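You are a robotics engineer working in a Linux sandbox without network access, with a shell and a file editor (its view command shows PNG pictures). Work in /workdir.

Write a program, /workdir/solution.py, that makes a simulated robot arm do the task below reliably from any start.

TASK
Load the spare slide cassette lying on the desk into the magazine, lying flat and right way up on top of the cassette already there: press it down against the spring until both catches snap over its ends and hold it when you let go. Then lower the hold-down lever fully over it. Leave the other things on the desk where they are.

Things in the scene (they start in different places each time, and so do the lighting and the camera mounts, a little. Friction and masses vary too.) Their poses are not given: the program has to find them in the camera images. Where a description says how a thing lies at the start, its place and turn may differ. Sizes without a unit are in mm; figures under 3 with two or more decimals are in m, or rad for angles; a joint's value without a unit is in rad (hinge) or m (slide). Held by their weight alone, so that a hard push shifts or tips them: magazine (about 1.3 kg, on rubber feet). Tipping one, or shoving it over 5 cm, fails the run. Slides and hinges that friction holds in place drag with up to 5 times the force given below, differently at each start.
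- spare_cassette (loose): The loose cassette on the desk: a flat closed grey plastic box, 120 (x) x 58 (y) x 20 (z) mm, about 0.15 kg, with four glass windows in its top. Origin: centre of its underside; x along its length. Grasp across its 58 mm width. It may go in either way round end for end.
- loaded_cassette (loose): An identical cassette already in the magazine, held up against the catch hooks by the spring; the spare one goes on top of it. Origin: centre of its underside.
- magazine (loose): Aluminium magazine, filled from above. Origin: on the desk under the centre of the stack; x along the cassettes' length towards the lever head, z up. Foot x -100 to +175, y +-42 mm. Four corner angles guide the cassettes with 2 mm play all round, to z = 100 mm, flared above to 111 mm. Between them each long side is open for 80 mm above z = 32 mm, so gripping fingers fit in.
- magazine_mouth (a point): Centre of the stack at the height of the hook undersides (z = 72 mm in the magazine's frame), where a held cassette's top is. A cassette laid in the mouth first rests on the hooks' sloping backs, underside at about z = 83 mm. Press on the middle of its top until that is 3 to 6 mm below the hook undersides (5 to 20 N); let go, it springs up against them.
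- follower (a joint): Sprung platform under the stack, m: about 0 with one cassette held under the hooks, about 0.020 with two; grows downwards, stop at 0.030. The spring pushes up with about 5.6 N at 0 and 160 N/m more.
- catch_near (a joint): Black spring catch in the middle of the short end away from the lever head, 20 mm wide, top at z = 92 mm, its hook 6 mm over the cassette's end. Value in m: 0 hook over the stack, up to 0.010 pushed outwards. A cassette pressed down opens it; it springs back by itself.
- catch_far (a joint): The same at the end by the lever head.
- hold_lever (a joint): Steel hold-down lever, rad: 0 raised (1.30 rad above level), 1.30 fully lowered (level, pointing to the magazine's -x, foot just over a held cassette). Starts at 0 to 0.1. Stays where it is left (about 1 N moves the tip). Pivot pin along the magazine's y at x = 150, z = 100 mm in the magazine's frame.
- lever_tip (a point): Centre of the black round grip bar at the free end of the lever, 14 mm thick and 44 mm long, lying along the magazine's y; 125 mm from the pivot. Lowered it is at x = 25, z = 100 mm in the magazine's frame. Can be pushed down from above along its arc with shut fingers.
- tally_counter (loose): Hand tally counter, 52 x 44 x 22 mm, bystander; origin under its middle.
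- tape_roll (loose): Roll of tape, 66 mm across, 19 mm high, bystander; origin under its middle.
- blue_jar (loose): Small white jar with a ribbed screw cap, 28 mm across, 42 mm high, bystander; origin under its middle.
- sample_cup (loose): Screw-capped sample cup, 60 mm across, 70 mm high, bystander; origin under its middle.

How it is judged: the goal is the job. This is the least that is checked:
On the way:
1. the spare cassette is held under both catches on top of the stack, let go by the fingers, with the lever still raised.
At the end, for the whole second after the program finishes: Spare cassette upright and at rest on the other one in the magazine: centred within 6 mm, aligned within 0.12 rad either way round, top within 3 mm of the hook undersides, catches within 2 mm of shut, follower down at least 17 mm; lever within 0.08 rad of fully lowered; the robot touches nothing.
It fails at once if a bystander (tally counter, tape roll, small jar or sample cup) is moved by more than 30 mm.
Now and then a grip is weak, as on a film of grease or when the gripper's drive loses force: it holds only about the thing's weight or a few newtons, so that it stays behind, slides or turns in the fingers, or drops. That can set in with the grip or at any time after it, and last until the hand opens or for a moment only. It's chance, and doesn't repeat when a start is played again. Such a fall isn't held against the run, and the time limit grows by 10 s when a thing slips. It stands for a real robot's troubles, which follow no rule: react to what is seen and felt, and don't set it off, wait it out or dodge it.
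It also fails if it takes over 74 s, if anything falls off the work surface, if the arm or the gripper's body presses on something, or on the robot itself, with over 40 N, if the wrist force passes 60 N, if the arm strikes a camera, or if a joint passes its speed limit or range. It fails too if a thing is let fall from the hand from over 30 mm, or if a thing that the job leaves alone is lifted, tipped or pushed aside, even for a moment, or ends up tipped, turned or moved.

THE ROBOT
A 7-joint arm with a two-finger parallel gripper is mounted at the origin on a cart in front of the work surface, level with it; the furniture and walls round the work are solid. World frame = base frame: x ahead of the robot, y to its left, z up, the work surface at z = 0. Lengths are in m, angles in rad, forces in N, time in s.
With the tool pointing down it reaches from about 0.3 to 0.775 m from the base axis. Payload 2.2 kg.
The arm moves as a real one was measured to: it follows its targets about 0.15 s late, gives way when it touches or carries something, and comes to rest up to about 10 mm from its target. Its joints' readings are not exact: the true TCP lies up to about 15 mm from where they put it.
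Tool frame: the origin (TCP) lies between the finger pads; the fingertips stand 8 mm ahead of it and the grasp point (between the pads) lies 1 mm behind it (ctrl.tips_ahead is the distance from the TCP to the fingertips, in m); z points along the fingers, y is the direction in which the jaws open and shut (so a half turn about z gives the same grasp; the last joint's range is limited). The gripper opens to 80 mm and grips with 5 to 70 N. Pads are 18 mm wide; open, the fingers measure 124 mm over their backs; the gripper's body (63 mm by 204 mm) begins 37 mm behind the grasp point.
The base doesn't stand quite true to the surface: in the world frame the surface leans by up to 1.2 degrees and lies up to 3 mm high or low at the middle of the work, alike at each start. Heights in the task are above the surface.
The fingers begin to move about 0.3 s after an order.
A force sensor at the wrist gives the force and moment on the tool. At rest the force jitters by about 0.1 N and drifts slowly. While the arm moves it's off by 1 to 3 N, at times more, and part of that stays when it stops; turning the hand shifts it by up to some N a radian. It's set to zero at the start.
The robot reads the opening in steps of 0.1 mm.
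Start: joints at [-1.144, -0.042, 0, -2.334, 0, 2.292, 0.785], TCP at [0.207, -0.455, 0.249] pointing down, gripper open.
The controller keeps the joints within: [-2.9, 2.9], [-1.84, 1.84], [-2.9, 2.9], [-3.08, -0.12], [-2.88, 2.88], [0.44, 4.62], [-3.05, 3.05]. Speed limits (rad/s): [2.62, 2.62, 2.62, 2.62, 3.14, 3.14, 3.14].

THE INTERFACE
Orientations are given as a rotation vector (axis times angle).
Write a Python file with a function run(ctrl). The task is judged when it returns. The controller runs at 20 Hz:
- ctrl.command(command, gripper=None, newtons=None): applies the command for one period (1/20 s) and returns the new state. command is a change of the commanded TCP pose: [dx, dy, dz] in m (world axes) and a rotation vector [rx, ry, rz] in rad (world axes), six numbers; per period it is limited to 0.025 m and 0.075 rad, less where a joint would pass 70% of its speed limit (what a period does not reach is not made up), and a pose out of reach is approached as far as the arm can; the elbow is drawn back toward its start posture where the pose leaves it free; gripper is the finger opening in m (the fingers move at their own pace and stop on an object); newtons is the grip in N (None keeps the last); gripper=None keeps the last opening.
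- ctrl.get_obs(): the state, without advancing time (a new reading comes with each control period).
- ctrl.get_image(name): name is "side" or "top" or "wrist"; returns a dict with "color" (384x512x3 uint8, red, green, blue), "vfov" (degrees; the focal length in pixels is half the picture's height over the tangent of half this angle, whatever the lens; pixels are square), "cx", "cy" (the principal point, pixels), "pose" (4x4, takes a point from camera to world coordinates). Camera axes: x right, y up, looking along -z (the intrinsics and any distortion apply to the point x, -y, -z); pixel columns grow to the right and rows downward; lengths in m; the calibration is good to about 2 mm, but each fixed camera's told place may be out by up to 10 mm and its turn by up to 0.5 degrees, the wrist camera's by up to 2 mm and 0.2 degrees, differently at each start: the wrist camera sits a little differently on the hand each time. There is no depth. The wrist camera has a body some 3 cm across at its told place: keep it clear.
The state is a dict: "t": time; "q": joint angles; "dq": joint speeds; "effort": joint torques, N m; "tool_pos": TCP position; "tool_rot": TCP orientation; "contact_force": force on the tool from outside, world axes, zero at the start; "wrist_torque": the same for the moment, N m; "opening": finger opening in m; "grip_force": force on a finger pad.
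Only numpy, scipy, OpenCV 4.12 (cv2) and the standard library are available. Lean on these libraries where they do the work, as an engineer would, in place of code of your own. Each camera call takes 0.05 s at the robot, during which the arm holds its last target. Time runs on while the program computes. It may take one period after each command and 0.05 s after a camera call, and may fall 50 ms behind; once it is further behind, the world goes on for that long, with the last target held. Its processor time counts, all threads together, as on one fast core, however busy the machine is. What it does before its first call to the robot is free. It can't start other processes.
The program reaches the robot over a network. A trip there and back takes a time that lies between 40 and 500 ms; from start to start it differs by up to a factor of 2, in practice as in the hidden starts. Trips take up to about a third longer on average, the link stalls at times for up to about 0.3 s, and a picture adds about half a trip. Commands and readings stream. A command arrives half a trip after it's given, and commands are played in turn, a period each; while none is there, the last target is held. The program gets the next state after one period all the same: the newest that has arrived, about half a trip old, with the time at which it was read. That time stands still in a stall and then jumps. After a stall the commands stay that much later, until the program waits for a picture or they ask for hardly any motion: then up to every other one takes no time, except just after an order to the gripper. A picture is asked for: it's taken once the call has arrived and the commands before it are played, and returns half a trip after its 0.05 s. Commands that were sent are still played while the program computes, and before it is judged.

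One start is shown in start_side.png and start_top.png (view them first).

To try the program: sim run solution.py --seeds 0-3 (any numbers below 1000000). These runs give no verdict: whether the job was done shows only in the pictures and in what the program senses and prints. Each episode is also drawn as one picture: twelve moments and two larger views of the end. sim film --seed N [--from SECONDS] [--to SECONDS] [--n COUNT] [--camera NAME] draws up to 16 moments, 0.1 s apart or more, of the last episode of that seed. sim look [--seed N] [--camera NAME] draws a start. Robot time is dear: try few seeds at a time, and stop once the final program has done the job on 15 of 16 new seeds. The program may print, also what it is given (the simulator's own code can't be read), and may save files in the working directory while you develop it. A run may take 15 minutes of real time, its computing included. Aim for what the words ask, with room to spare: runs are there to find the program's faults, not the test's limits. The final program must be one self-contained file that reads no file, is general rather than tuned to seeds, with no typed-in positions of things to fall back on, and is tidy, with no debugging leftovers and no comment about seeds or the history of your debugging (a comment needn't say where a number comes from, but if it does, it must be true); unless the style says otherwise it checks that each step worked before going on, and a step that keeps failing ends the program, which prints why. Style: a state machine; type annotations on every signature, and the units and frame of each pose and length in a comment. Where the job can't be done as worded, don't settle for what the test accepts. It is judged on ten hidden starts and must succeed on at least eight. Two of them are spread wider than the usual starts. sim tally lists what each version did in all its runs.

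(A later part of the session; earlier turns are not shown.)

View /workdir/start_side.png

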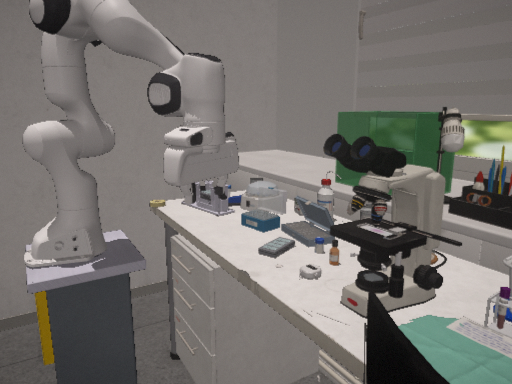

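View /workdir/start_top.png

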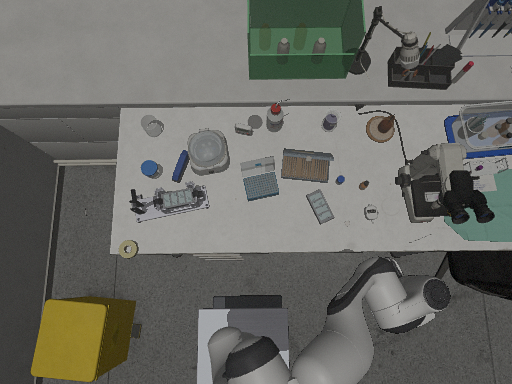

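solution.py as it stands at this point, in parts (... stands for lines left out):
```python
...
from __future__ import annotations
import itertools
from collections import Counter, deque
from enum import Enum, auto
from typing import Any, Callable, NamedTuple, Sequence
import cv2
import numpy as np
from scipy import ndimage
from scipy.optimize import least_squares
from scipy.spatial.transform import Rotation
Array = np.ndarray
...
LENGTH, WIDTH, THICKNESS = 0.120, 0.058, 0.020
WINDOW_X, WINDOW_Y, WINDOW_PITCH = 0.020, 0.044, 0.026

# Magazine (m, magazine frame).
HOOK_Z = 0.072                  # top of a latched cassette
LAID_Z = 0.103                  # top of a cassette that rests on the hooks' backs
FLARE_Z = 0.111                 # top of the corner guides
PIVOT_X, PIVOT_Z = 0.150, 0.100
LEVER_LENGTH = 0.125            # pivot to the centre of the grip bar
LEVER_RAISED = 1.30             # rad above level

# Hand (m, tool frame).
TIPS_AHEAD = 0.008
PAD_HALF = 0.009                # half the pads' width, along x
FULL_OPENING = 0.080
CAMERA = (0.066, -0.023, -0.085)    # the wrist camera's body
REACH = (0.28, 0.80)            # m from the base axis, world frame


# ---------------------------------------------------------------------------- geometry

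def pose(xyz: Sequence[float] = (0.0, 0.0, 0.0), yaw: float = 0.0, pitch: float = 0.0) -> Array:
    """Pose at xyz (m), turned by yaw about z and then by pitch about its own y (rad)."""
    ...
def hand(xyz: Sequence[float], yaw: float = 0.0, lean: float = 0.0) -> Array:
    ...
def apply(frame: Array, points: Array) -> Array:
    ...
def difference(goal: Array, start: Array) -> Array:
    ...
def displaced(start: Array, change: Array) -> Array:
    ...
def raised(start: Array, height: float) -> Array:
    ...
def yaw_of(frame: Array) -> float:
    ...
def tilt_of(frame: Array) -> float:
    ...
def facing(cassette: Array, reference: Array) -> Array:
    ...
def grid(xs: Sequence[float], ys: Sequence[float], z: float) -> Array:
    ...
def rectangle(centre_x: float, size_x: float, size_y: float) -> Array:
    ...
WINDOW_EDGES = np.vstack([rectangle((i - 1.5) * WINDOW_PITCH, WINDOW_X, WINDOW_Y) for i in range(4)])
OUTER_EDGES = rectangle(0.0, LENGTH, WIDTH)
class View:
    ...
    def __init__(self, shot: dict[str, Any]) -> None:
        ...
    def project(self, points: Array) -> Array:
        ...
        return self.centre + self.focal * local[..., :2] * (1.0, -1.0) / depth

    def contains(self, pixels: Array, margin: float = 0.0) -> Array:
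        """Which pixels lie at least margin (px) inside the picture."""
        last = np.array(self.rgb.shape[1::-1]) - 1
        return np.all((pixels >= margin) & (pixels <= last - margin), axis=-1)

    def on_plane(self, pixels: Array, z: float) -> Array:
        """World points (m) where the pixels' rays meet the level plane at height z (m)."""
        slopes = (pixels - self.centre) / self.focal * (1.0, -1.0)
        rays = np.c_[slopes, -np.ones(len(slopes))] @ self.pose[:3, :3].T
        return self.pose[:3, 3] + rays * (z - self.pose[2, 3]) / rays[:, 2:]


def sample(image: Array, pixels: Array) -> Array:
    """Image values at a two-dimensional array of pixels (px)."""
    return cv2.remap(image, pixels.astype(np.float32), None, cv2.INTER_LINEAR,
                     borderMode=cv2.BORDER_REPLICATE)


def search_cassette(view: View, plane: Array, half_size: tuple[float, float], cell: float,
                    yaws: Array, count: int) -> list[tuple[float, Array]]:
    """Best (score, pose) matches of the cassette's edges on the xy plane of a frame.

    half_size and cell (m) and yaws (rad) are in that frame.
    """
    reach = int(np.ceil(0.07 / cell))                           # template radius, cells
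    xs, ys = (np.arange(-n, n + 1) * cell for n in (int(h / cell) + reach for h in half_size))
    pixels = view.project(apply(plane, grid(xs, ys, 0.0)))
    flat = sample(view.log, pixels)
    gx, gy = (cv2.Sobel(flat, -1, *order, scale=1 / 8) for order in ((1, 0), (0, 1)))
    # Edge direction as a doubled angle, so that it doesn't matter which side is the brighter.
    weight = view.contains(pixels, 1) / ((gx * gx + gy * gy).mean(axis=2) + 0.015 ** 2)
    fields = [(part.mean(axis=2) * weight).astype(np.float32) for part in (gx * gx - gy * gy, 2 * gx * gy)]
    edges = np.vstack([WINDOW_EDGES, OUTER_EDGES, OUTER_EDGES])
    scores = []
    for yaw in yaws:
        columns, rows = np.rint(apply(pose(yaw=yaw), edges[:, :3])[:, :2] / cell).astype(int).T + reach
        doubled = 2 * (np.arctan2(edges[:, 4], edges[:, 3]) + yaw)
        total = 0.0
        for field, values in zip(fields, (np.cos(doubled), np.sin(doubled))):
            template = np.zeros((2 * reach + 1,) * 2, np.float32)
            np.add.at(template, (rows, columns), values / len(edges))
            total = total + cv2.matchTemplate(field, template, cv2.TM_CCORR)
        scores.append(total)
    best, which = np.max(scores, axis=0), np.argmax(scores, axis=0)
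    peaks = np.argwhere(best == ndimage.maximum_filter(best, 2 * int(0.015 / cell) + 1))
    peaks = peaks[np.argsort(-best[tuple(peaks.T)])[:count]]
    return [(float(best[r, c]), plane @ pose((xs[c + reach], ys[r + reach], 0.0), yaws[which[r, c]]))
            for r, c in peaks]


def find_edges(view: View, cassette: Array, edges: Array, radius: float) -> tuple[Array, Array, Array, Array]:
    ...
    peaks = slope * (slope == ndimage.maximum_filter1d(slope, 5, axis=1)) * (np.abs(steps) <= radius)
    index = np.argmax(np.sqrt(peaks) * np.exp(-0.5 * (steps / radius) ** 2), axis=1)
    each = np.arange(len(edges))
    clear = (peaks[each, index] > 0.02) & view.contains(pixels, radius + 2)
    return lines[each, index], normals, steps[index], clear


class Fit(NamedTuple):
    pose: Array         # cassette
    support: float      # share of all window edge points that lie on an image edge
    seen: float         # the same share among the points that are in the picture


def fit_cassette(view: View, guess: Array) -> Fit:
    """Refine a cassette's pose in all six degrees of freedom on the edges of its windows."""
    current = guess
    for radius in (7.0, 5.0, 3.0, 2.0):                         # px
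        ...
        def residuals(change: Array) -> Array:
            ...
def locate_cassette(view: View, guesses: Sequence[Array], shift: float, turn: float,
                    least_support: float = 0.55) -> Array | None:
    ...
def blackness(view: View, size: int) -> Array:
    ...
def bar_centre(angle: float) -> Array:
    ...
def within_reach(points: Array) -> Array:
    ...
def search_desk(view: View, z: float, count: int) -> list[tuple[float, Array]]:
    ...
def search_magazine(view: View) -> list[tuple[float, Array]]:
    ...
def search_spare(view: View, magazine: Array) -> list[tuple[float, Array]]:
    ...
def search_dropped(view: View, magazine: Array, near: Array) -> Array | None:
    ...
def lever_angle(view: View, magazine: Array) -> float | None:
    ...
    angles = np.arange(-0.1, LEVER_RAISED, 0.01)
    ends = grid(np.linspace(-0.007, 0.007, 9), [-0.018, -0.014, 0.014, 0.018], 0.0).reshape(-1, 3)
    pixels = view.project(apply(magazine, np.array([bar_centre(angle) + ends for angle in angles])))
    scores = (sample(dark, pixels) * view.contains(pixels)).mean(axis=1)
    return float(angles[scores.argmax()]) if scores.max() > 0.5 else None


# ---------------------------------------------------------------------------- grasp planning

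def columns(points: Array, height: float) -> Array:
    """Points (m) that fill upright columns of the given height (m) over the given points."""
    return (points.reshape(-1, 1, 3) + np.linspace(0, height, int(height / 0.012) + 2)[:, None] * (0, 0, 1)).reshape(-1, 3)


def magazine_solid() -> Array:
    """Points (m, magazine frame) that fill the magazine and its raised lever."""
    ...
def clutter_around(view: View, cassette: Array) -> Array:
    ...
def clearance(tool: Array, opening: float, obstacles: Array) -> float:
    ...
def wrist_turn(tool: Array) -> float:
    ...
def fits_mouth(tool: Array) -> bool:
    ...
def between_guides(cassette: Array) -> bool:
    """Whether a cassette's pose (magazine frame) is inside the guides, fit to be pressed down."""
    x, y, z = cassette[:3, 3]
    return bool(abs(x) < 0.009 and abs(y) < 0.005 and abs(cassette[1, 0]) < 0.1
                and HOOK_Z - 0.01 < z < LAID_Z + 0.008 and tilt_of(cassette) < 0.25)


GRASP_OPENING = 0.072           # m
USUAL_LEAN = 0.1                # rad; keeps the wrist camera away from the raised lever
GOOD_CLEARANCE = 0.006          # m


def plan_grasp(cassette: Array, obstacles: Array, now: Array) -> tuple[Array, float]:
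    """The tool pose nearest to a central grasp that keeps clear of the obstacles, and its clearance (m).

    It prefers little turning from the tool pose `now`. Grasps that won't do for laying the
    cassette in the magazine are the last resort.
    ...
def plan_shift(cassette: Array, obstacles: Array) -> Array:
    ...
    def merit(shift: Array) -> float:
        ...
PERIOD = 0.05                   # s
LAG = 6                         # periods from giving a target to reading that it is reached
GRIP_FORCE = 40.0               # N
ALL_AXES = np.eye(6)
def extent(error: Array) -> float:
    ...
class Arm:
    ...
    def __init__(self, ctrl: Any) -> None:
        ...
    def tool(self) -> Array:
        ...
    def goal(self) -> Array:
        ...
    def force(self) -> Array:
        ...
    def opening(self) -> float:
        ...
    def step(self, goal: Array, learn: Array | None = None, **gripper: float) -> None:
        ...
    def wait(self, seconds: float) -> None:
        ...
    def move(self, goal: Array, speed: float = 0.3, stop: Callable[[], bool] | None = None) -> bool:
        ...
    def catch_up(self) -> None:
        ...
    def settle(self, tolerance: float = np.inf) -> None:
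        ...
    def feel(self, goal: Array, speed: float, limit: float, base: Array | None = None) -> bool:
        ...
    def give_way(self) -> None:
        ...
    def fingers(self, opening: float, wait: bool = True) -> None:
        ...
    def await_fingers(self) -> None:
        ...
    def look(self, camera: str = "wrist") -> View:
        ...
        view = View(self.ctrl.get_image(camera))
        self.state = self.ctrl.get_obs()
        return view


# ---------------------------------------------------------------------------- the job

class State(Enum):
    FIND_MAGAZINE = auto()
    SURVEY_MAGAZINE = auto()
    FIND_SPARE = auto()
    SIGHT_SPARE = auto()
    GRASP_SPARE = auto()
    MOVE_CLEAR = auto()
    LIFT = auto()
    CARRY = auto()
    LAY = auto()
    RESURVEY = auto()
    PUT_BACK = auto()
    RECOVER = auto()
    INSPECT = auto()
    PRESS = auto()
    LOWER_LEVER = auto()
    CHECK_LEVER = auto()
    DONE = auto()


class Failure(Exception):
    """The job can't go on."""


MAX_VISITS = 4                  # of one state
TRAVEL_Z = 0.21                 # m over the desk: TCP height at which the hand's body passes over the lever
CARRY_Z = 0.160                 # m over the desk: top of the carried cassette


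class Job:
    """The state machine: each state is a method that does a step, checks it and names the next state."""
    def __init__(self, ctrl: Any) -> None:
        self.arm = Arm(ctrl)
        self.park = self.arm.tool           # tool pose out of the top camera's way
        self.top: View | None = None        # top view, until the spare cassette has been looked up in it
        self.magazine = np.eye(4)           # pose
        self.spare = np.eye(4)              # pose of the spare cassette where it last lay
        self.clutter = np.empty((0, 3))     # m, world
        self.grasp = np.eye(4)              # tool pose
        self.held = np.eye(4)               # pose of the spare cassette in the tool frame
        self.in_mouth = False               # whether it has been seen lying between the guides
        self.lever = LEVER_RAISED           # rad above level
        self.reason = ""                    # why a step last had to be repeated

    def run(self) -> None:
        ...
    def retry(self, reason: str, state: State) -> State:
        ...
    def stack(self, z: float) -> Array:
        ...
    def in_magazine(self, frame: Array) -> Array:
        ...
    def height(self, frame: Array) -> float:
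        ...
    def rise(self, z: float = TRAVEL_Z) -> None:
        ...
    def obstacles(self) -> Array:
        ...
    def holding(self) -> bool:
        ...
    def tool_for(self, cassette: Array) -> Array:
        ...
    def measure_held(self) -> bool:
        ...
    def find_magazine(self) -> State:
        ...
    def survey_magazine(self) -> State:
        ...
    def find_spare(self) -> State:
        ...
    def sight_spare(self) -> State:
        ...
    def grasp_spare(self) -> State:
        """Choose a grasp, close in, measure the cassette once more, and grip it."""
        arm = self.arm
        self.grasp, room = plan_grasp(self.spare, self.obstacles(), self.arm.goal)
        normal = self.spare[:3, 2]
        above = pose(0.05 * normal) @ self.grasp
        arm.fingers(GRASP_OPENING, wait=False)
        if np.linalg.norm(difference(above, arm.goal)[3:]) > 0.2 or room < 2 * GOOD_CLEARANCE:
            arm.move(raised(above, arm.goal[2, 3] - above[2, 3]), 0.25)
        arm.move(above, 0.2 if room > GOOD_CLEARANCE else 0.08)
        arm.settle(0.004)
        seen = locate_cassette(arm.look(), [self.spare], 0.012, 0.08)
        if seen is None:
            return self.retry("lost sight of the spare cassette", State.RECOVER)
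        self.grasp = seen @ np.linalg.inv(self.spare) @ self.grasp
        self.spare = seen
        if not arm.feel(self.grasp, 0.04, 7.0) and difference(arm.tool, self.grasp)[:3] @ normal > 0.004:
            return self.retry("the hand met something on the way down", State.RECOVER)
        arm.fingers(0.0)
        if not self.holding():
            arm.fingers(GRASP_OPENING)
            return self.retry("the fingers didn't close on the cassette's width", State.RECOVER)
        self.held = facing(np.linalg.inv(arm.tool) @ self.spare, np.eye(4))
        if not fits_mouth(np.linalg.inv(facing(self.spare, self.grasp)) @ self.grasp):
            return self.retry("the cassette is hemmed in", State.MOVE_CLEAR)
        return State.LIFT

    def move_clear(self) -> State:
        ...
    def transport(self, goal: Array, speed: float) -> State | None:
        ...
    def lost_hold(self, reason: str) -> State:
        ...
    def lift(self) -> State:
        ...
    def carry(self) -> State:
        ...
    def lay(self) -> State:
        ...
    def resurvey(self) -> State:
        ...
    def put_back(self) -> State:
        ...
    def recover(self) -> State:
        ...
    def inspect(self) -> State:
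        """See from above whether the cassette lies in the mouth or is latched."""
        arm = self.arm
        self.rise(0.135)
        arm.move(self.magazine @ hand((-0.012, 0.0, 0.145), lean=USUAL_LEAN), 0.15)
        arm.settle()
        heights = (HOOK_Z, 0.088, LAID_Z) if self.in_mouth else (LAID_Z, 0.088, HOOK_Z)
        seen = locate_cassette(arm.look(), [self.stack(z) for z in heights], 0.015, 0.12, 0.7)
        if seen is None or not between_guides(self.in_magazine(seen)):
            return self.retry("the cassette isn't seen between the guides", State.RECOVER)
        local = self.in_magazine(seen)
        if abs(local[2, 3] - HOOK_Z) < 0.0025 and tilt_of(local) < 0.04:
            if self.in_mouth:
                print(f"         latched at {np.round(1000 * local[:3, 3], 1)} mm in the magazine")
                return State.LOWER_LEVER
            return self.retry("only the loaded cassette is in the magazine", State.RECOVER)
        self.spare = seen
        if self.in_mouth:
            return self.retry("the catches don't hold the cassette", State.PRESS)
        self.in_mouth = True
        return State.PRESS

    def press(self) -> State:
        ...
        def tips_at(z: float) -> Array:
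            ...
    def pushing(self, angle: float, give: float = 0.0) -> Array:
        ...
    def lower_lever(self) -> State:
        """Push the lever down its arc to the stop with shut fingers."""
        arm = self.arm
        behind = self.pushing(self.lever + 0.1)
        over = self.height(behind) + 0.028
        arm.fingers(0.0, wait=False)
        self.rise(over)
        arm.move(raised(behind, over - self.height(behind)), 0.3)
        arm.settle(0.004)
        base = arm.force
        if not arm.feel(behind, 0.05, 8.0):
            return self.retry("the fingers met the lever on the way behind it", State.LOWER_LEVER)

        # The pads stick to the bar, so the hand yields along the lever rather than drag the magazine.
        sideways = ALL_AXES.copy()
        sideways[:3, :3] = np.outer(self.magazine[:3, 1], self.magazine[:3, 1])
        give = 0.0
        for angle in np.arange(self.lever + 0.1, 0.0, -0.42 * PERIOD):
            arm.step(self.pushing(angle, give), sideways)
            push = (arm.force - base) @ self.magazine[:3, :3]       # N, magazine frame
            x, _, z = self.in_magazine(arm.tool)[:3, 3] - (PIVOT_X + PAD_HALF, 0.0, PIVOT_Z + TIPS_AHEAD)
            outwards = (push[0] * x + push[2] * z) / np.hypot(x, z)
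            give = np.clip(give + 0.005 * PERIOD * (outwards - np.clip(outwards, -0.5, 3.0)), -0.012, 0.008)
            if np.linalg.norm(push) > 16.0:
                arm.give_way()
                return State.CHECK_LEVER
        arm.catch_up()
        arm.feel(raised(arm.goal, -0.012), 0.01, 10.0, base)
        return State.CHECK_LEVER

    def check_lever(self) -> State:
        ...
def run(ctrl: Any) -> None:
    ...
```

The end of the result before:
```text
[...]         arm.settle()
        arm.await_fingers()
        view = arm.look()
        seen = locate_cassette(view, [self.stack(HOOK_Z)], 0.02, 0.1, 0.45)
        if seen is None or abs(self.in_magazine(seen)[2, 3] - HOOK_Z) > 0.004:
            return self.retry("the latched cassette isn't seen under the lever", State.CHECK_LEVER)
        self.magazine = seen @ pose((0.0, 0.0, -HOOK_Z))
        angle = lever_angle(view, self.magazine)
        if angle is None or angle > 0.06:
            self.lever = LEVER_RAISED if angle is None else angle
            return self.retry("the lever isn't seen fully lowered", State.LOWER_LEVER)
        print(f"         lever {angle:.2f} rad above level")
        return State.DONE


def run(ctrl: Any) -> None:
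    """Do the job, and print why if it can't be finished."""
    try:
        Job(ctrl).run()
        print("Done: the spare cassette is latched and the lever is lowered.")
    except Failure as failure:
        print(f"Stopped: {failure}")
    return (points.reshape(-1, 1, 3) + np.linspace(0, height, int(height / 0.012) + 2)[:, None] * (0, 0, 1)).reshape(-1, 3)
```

```bash
cd /workdir; python3 - <<'E'
s=open('part1.py').read()
a=s.index("\n    def on_plane");b=s.index("\n\ndef sample(")
s=s[:a]+s[b:]
s=s.replace("columns, rows = np.rint","cols, rows = np.rint").replace("(rows, columns), values","(rows, cols), values")
s=s.replace("REACH = (0.28, 0.80)            # m from the base axis, world frame","\nREACH = (0.28, 0.80)            # m from the base axis: where things are looked for")
s=s.replace("PIVOT_X, PIVOT_Z = 0.150, 0.100\n","PIVOT_X, PIVOT_Z = 0.150, 0.100   # the lever's pin\n")
s=s.replace("class Fit(NamedTuple):\n","class Fit(NamedTuple):\n    \"\"\"A cassette's pose and how well the picture bears it out.\"\"\"\n\n")
open('part1.py','w').write(s)
s=open('part2.py').read()
s=s.replace("    return (points.reshape(-1, 1, 3) + np.linspace(0, height, int(height / 0.012) + 2)[:, None] * (0, 0, 1)).reshape(-1, 3)","    levels = np.linspace(0.0, height, int(height / 0.012) + 2)\n    return (points.reshape(-1, 1, 3) + np.outer(levels, (0, 0, 1))).reshape(-1, 3)")
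c='''GRASP_OPENING = 0.072           # m
USUAL_LEAN = 0.1                # rad; keeps the wrist camera away from the raised lever
GOOD_CLEARANCE = 0.006          # m
'''
assert c in s
s=s.replace(c+"\n\n","").replace("grasp planning\n\n","grasp planning\n\n"+c+"\n\n")
open('part2.py','w').write(s)
s=open('part3.py').read()
s=s.replace("MAX_VISITS = 4","MAX_VISITS = 5")
s=s.replace("        self.held = facing(np.linalg.inv(arm.tool)","        self.in_mouth = False\n        self.held = facing(np.linalg.inv(arm.tool)")
s=s.replace('''return self.retry("the cassette isn't seen between the guides", State.RECOVER)''','''return self.retry("the cassette isn't seen between the guides",
                              State.INSPECT if self.in_mouth else State.RECOVER)''')
s=s.replace('''class State(Enum):
''','''class State(Enum):
    """Each state is done by the Job method of the same name."""

''')
s=s.replace("        give = 0.0\n","        give = 0.0                                                  # m\n")
open('part3.py','w').write(s)
E
cat > build.py <<'E'
full=''.join(open(f'part{i}.py').read() for i in (1,2,3))
open('dev.py','w').write(full+open('wrap.py').read())
open('solution.py','w').write(''.join(l for l in full.splitlines(True) if 'DBG' not in l))
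E
python3 build.py; sed -n 295,600p solution.py; sim run solution.py --seeds 1000-1007 > o1; cat o1 | grep -v '^ *[0-9.]* s  [A-Z_]*$'
```

```text
    """(Score, rough pose) of what looks like a cassette on the desk in the top view, best first."""
    return [(score, match) for score, match in search_desk(view, THICKNESS, 30)
            if np.linalg.norm(match[:2, 3] - magazine[:2, 3]) > 0.06]


def search_dropped(view: View, magazine: Array, near: Array) -> Array | None:
    """Pose of a cassette that has fallen near a point (m, world), on the desk or on something else."""
    to_magazine = np.linalg.inv(magazine)
    desk = apply(to_magazine, near) * (1.0, 1.0, 0.0)
    slopes = [pose(yaw=heading, pitch=0.5) @ pose(yaw=-heading) for heading in np.arange(4) * np.pi / 2]
    planes = [pose(desk + (0.0, 0.0, z)) for z in (THICKNESS, 0.12, 0.045, 0.095, 0.07)]
    planes += [pose(desk + (0.0, 0.0, z)) @ slope for z in (0.045, 0.11) for slope in slopes]
    best = Fit(magazine, 0.0, 0.0)
    for plane in planes:
        for _, match in search_cassette(view, magazine @ plane, (0.12, 0.12), 0.002,
                                        np.arange(-np.pi / 2, np.pi / 2, 0.08), 3):
            fit = fit_cassette(view, match)
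            x, y, z = apply(to_magazine, fit.pose[:3, 3])
            is_loaded_one = abs(x) < 0.07 and abs(y) < 0.03 and z < HOOK_Z + 0.012
            if fit.support > best.support and not is_loaded_one:
                best = fit
        if best.support > 0.85:
            break
    return best.pose if best.support > 0.6 else None


def lever_angle(view: View, magazine: Array) -> float | None:
    """The lever's angle (rad) above level, from where the ends of its black bar are in a wrist view."""
    dark = blackness(view, 61)
    angles = np.arange(-0.1, LEVER_RAISED, 0.01)
    ends = grid(np.linspace(-0.007, 0.007, 9), [-0.018, -0.014, 0.014, 0.018], 0.0).reshape(-1, 3)
    pixels = view.project(apply(magazine, np.array([bar_centre(angle) + ends for angle in angles])))
    scores = (sample(dark, pixels) * view.contains(pixels)).mean(axis=1)
    return float(angles[scores.argmax()]) if scores.max() > 0.5 else None


# ---------------------------------------------------------------------------- grasp planning

GRASP_OPENING = 0.072           # m
USUAL_LEAN = 0.1                # rad; keeps the wrist camera away from the raised lever
GOOD_CLEARANCE = 0.006          # m


def columns(points: Array, height: float) -> Array:
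    """Points (m) that fill upright columns of the given height (m) over the given points."""
    levels = np.linspace(0.0, height, int(height / 0.012) + 2)
    return (points.reshape(-1, 1, 3) + np.outer(levels, (0, 0, 1))).reshape(-1, 3)


def magazine_solid() -> Array:
    """Points (m, magazine frame) that fill the magazine and its raised lever."""
    blocks = ((-0.100, 0.175, 0.042, 0.012), (-0.060, 0.060, 0.029, HOOK_Z),    # x from, x to, half y, top
              (-0.070, -0.040, 0.040, FLARE_Z), (0.040, 0.070, 0.040, FLARE_Z),
              (-0.090, -0.060, 0.014, 0.092), (0.080, 0.170, 0.024, 0.230))
    return np.vstack([columns(grid(np.linspace(x0, x1, int((x1 - x0) / 0.01) + 2), np.linspace(-y, y, 9), 0.0), top)
                      for x0, x1, y, top in blocks])


def clutter_around(view: View, cassette: Array) -> Array:
    """Points (m, world) that fill the things which the top view shows round a cassette on the desk.

    There is no depth, so heights are guessed: a dark outline is a flat thing, colour is a box or
    a jar, and amber glass is a bottle.
    """
    span = np.arange(-0.17, 0.171, 0.004)
    local = grid(span, span, 0.0)
    points = apply(cassette, local)
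    pixels = view.project(points)
    tint = sample(view.log, pixels)
    tint -= tint.mean(axis=2, keepdims=True)
    tint -= np.median(tint, axis=(0, 1))
    beside = (np.abs(local[..., 0]) > LENGTH / 2 + 0.012) | (np.abs(local[..., 1]) > WIDTH / 2 + 0.012)
    value = view.rgb.max(axis=2)
    outline = cv2.morphologyEx(value, cv2.MORPH_BLACKHAT, np.ones((5, 5), np.uint8)) / (value + 10.0)
    outlined = beside & (sample(outline, pixels) > 0.4)
    coloured = beside & (np.linalg.norm(tint, axis=2) > 0.2)
    amber = ndimage.binary_dilation((tint[..., 0] - tint[..., 2] > 0.75) & (sample(value, pixels) > 45), iterations=2)
    feet = points - (0.0, 0.0, THICKNESS)
    return np.vstack([columns(feet[outlined], 0.022), columns(feet[coloured], 0.040), columns(feet[amber], 0.070)])


def clearance(tool: Array, opening: float, obstacles: Array) -> float:
    """Least distance (m) from the hand at a pose to the obstacle points (m, world); negative inside."""
    boxes = [((0.0, 0.0, -0.138), (0.032, 0.102, 0.100)),       # body: centre, half size (m, tool frame)
             (CAMERA, (0.016, 0.016, 0.016))]
    for side in (-1, 1):
        boxes.append(((0.0, side * (opening / 2 + 0.011), -0.024), (0.011, 0.011, 0.014)))      # finger
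        boxes.append(((0.0, side * (opening / 2 + 0.008), -0.001), (PAD_HALF, 0.008, 0.009)))   # its tip
    local = apply(np.linalg.inv(tool), obstacles)
    return min(float((np.abs(local - centre) - half).max(axis=1).min(initial=1.0)) for centre, half in boxes)


def wrist_turn(tool: Array) -> float:
    """Roughly how far (rad) the last joint is from the middle of its range at a tool pose."""
    turn = yaw_of(tool) - np.arctan2(tool[1, 3], tool[0, 3]) - np.pi / 4
    return float((turn + np.pi) % (2 * np.pi) - np.pi)


def fits_mouth(tool: Array) -> bool:
    """Whether the hand can lay a cassette in the magazine from a tool pose (magazine frame).

    The wrist camera must stay short of the raised lever's foot, and the fingers between the guides.
    """
    return bool(apply(tool, np.array(CAMERA))[0] < 0.064 and abs(tool[0, 3]) < 0.029 and tool[2, 0] < 0.35)


def between_guides(cassette: Array) -> bool:
    """Whether a cassette's pose (magazine frame) is inside the guides, fit to be pressed down."""
    x, y, z = cassette[:3, 3]
    return bool(abs(x) < 0.009 and abs(y) < 0.005 and abs(cassette[1, 0]) < 0.1
                and HOOK_Z - 0.01 < z < LAID_Z + 0.008 and tilt_of(cassette) < 0.25)


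def plan_grasp(cassette: Array, obstacles: Array, now: Array) -> tuple[Array, float]:
    """The tool pose nearest to a central grasp that keeps clear of the obstacles, and its clearance (m).

    It prefers little turning from the tool pose `now`. Grasps that won't do for laying the
    cassette in the magazine are the last resort.
    """
    obstacles = obstacles[np.linalg.norm(obstacles[:, :2] - cassette[:2, 3], axis=1) < 0.19]
    offsets = (0.0, -0.008, 0.008, -0.016, 0.016, -0.024, 0.024, -0.035, 0.035, -0.046, 0.046)
    options = []
    for end, offset, lean in itertools.product((0.0, np.pi), offsets, (0.0, USUAL_LEAN, 0.2)):
        height = 0.0035 + TIPS_AHEAD * np.cos(lean) + PAD_HALF * np.sin(lean)   # TCP over the underside
        grip = hand((offset, 0.0, height - THICKNESS), lean=lean)
        tool = cassette @ pose(yaw=end) @ grip
        cost = abs(offset) / 0.01 + abs(lean - USUAL_LEAN) / 0.1 + abs(wrist_turn(tool) - wrist_turn(now))
        if abs(wrist_turn(tool)) < 2.65:
            options.append((cost if fits_mouth(pose((0.003, 0.0, 0.0)) @ grip) else cost + 10.0, tool))
    best = (options[0][1], -np.inf)
    for cost, tool in sorted(options, key=lambda option: option[0]):
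        if best[1] >= (GOOD_CLEARANCE if cost < 10.0 else GOOD_CLEARANCE / 2):
            break
        room = clearance(tool, GRASP_OPENING, obstacles)
        if room > best[1] + 0.002:
            best = (tool, room)
    return best


def plan_shift(cassette: Array, obstacles: Array) -> Array:
    """A short slide (m, world) to where the cassette lies free and can be grasped in the middle."""
    def merit(shift: Array) -> float:
        moved = pose(shift) @ cassette
        local = apply(np.linalg.inv(moved), obstacles)
        gap = (np.abs(local[:, :2]) - (LENGTH / 2, WIDTH / 2)).max(axis=1).min()
        room = clearance(moved @ hand((0.0, 0.0, -0.008)), GRASP_OPENING, obstacles)
        return min(gap, room, 0.02) - 0.05 * float(np.linalg.norm(shift))

    headings = np.linspace(-np.pi / 2, np.pi / 2, 9)            # none towards the desk's front edge
    return max((length * np.array([np.cos(h), np.sin(h), 0.0]) for length in (0.03, 0.05, 0.07) for h in headings),
               key=merit)


# ---------------------------------------------------------------------------- arm

PERIOD = 0.05                   # s
LAG = 6                         # periods from giving a target to reading that it is reached
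GRIP_FORCE = 40.0               # N
ALL_AXES = np.eye(6)


def extent(error: Array) -> float:
    """How far (m) a pose error (m, rad) puts the tool, or the end of a cassette in it, out."""
    return float(max(np.linalg.norm(error[:3]), LENGTH / 2 * np.linalg.norm(error[3:])))


class Arm:
    """Smooth moves, with an integral trim against the joints' friction and sag."""

    def __init__(self, ctrl: Any) -> None:
        self.ctrl = ctrl
        self.state = ctrl.get_obs()
        self.goals = deque([self.tool], maxlen=LAG)     # where the tool was wanted lately
        self.sent = self.tool                           # last target: the goal plus the trim
        self.trim = np.zeros(6)                         # m and rad, world axes
        self.forces = deque([self.state["contact_force"]], maxlen=3)
        self.tool_in_camera = np.linalg.inv(self.look().pose) @ self.tool

    @property
    def tool(self) -> Array:
        """The tool pose by the joint readings."""
        return displaced(np.eye(4), np.r_[self.state["tool_pos"], self.state["tool_rot"]])

    @property
    def goal(self) -> Array:
        """The pose at which the tool is wanted."""
        return self.goals[-1]

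    @property
    def force(self) -> Array:
        """Smoothed force on the tool (N, world axes)."""
        return np.mean(self.forces, axis=0)

    @property
    def opening(self) -> float:
        """Gap between the fingers (m)."""
        return float(self.state["opening"])

    def step(self, goal: Array, learn: Array | None = None, **gripper: float) -> None:
        """One control period towards goal; learn (6x6) picks the errors that the trim takes up."""
        self.goals.append(goal)
        target = displaced(goal, self.trim)
        before = self.state["t"]
        self.state = self.ctrl.command(difference(target, self.sent), **gripper)
        self.sent = target
        if self.state["t"] == before:                   # the link has stalled
            return
        self.forces.append(self.state["contact_force"])
        if learn is not None:
            limit = np.repeat((0.03, 0.06), 3)
            self.trim = np.clip(self.trim + 0.09 * learn @ difference(self.goals[0], self.tool), -limit, limit)

    def wait(self, seconds: float) -> None:
        """Hold the goal for a time (s)."""
        for _ in range(round(seconds / PERIOD)):
            self.step(self.goal)

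    def move(self, goal: Array, speed: float = 0.3, stop: Callable[[], bool] | None = None) -> bool:
        """Go straight to goal, at up to speed (m/s). False if stop() cut the move short.

        The hand turns the way round that keeps the last joint within its range.
        """
        start = self.goal
        bearings = [np.arctan2(tool[1, 3], tool[0, 3]) for tool in (start, goal)]
        spin = wrist_turn(goal) - wrist_turn(start) + bearings[1] - bearings[0]
        rest = difference(pose(yaw=-spin) @ goal, start)[3:]
        shift = goal[:3, 3] - start[:3, 3]
        seconds = 1.5 * max(np.linalg.norm(shift) / speed, np.hypot(spin, np.linalg.norm(rest)) / 1.35, 0.3)
        count = int(np.ceil(seconds / PERIOD))
        for i in range(1, count + 1):
            share = (i / count) ** 2 * (3 - 2 * i / count)
            between = displaced(start, share * np.r_[shift, rest])
            self.trim *= 0.9
            self.step(displaced(between, np.array([0, 0, 0, 0, 0, share * spin])))
            if stop and stop():
                return False
        return True

    def catch_up(self) -> None:
        """Wait for the arm, which trails its target, to slow down."""
        self.wait(LAG * PERIOD)
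        for _ in range(20):
            if np.abs(self.state["dq"]).max() < 0.2:
                return
            self.step(self.goal)

    def settle(self, tolerance: float = np.inf) -> None:
        """Let the arm catch up, then trim for a short while or until it is within tolerance (m)."""
        self.catch_up()
        error = difference(self.goal, self.tool)
        if np.linalg.norm(error[:3]) > 0.018 or np.linalg.norm(error[3:]) > 0.075:
            # More than friction explains: the controller cut commands short, so go on from where the tool is.
            goal, self.sent, self.trim = self.goal, self.tool, np.zeros(6)
            self.goals.append(self.tool)
            self.move(goal, 0.1)
            self.catch_up()
        for _ in range(30):
            if extent(difference(self.goal, self.tool)) < tolerance:
                return
            self.step(self.goal, ALL_AXES)

    def feel(self, goal: Array, speed: float, limit: float, base: Array | None = None) -> bool:
        """Go to goal slowly (m/s), trimming all the way and slowing when off the line and near the end.

        False if the force moved by more than limit (N) from base (N; the present force if None);
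        the tool then stays where it met the obstacle.
        """
        base = self.force if base is None else base
        start = self.goal
        change = difference(goal, start)
        length = max(float(np.linalg.norm(change[:3])), 1e-4)
        heading = np.r_[change[:3] / length, 0.0, 0.0, 0.0]
        along = np.outer(heading, heading)
        done, overtime = 0.0, 0                         # m, periods
        while overtime < 25:
            push = np.linalg.norm(self.force - base)
            if push > limit:
                self.give_way()
                return False
            touching = push > 3.0                       # trimming sideways would only drag things along
            off_line = 0.0 if touching else extent((ALL_AXES - along) @ difference(self.goal, self.tool))
            pace = min(speed * np.interp(off_line, (0.0015, 0.004), (1.0, 0.25)), 0.008 + (length - done) / 0.4)
            done = min(done + pace * PERIOD, length)
            self.step(displaced(start, change * done / length), along if touching else ALL_AXES)
            overtime += done == length
            if overtime and difference(goal, self.tool) @ heading < 0.001:
                break
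        return True

    def give_way(self) -> None:
        """Stop pushing: take the target back to where the tool is."""
        self.goals.append(displaced(self.goal, self.trim))
        self.trim = np.zeros(6)
        start, change = self.goal, difference(self.tool, self.goal)
        for share in (0.5, 0.8, 1.0):
            self.step(displaced(start, share * change))

    def fingers(self, opening: float, wait: bool = True) -> None:
        """Order an opening (m) and, if asked, wait until the fingers have stopped."""
        self.step(self.goal, gripper=opening, newtons=GRIP_FORCE)
        if wait:
            self.wait(0.45)
            self.await_fingers()

    def await_fingers(self) -> None:
        """Wait until the fingers have stopped."""
seed 1000: ran (38.43 s, 0.68 s of it while the program computed)
  peaks (forces smoothed over 0.04 s; joint_speed as a share of its limit): {'wrist_N': 13.82, 'joint_speed': 0.34}
  printed:
             pressed to 3.5 mm below the hooks
             latched at [ 0.1 -2.1 72.2] mm in the magazine
             lever -0.00 rad above level
    Done: the spare cassette is latched and the lever is lowered.
seed 1001: ran (39.91 s, 0.62 s of it while the program computed)
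  peaks (forces smoothed over 0.04 s; joint_speed as a share of its limit): {'wrist_N': 14.59, 'joint_speed': 0.27}
  printed:
             pressed to 4.9 mm below the hooks
             latched at [-0.2 -2.2 72. ] mm in the magazine
             lever -0.00 rad above level
    Done: the spare cassette is latched and the lever is lowered.
seed 1002: ran (41.08 s, 0.67 s of it while the program computed)
  peaks (forces smoothed over 0.04 s; joint_speed as a share of its limit): {'wrist_N': 13.02, 'joint_speed': 0.51}
  printed:
             pressed to 3.8 mm below the hooks
             latched at [-0.5 -1.9 72.4] mm in the magazine
             lever -0.01 rad above level
    Done: the spare cassette is latched and the lever is lowered.
seed 1003: ran (40.2 s, 0.65 s of it while the program computed)
  peaks (forces smoothed over 0.04 s; joint_speed as a share of its limit): {'wrist_N': 13.49, 'joint_speed': 0.48}
  printed:
             pressed to 4.6 mm below the hooks
             latched at [-0.  -2.2 72.3] mm in the magazine
             lever -0.00 rad above level
    Done: the spare cassette is latched and the lever is lowered.
seed 1004: ran (39.3 s, 0.6 s of it while the program computed)
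  peaks (forces smoothed over 0.04 s; joint_speed as a share of its limit): {'wrist_N': 11.92, 'joint_speed': 0.25}
  printed:
             pressed to 5.8 mm below the hooks
             latched at [-0.3 -2.1 72.3] mm in the magazine
             lever -0.00 rad above level
    Done: the spare cassette is latched and the lever is lowered.
seed 1005: ran (41.26 s, 0.64 s of it while the program computed)
  peaks (forces smoothed over 0.04 s; joint_speed as a share of its limit): {'wrist_N': 11.89, 'joint_speed': 0.35}
  printed:
             pressed to 7.5 mm below the hooks
             latched at [-0.6 -1.7 72.6] mm in the magazine
             lever -0.01 rad above level
    Done: the spare cassette is latched and the lever is lowered.
seed 1006: ran (41.38 s, 0.65 s of it while the program computed)
  peaks (forces smoothed over 0.04 s; joint_speed as a share of its limit): {'wrist_N': 15.06, 'joint_speed': 0.29}
  printed:
             pressed to 3.9 mm below the hooks
             latched at [ 0.8 -2.2 71.8] mm in the magazine
             lever 0.02 rad above level
    Done: the spare cassette is latched and the lever is lowered.
seed 1007: ran (47.54 s, 0.88 s of it while the program computed)
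  peaks (forces smoothed over 0.04 s; joint_speed as a share of its limit): {'wrist_N': 11.28, 'joint_speed': 0.44}
  printed:
             the cassette slipped out of the fingers
             pressed to 7.0 mm below the hooks
             latched at [ 0.3 -2.2 72.1] mm in the magazine
             lever -0.00 rad above level
    Done: the spare cassette is latched and the lever is lowered.
seed 1000 drawn, picture: /workdir/pics/film_27_1000.png
seed 1001 drawn, picture: /workdir/pics/film_27_1001.png
seed 1002 drawn, picture: /workdir/pics/film_27_1002.png
seed 1003 drawn, picture: /workdir/pics/film_27_1003.png
seed 1004 drawn, picture: /workdir/pics/film_27_1004.png
seed 1005 drawn, picture: /workdir/pics/film_27_1005.png
seed 1006 drawn, picture: /workdir/pics/film_27_1006.png
seed 1007 drawn, picture: /workdir/pics/film_27_1007.png
8 run
```

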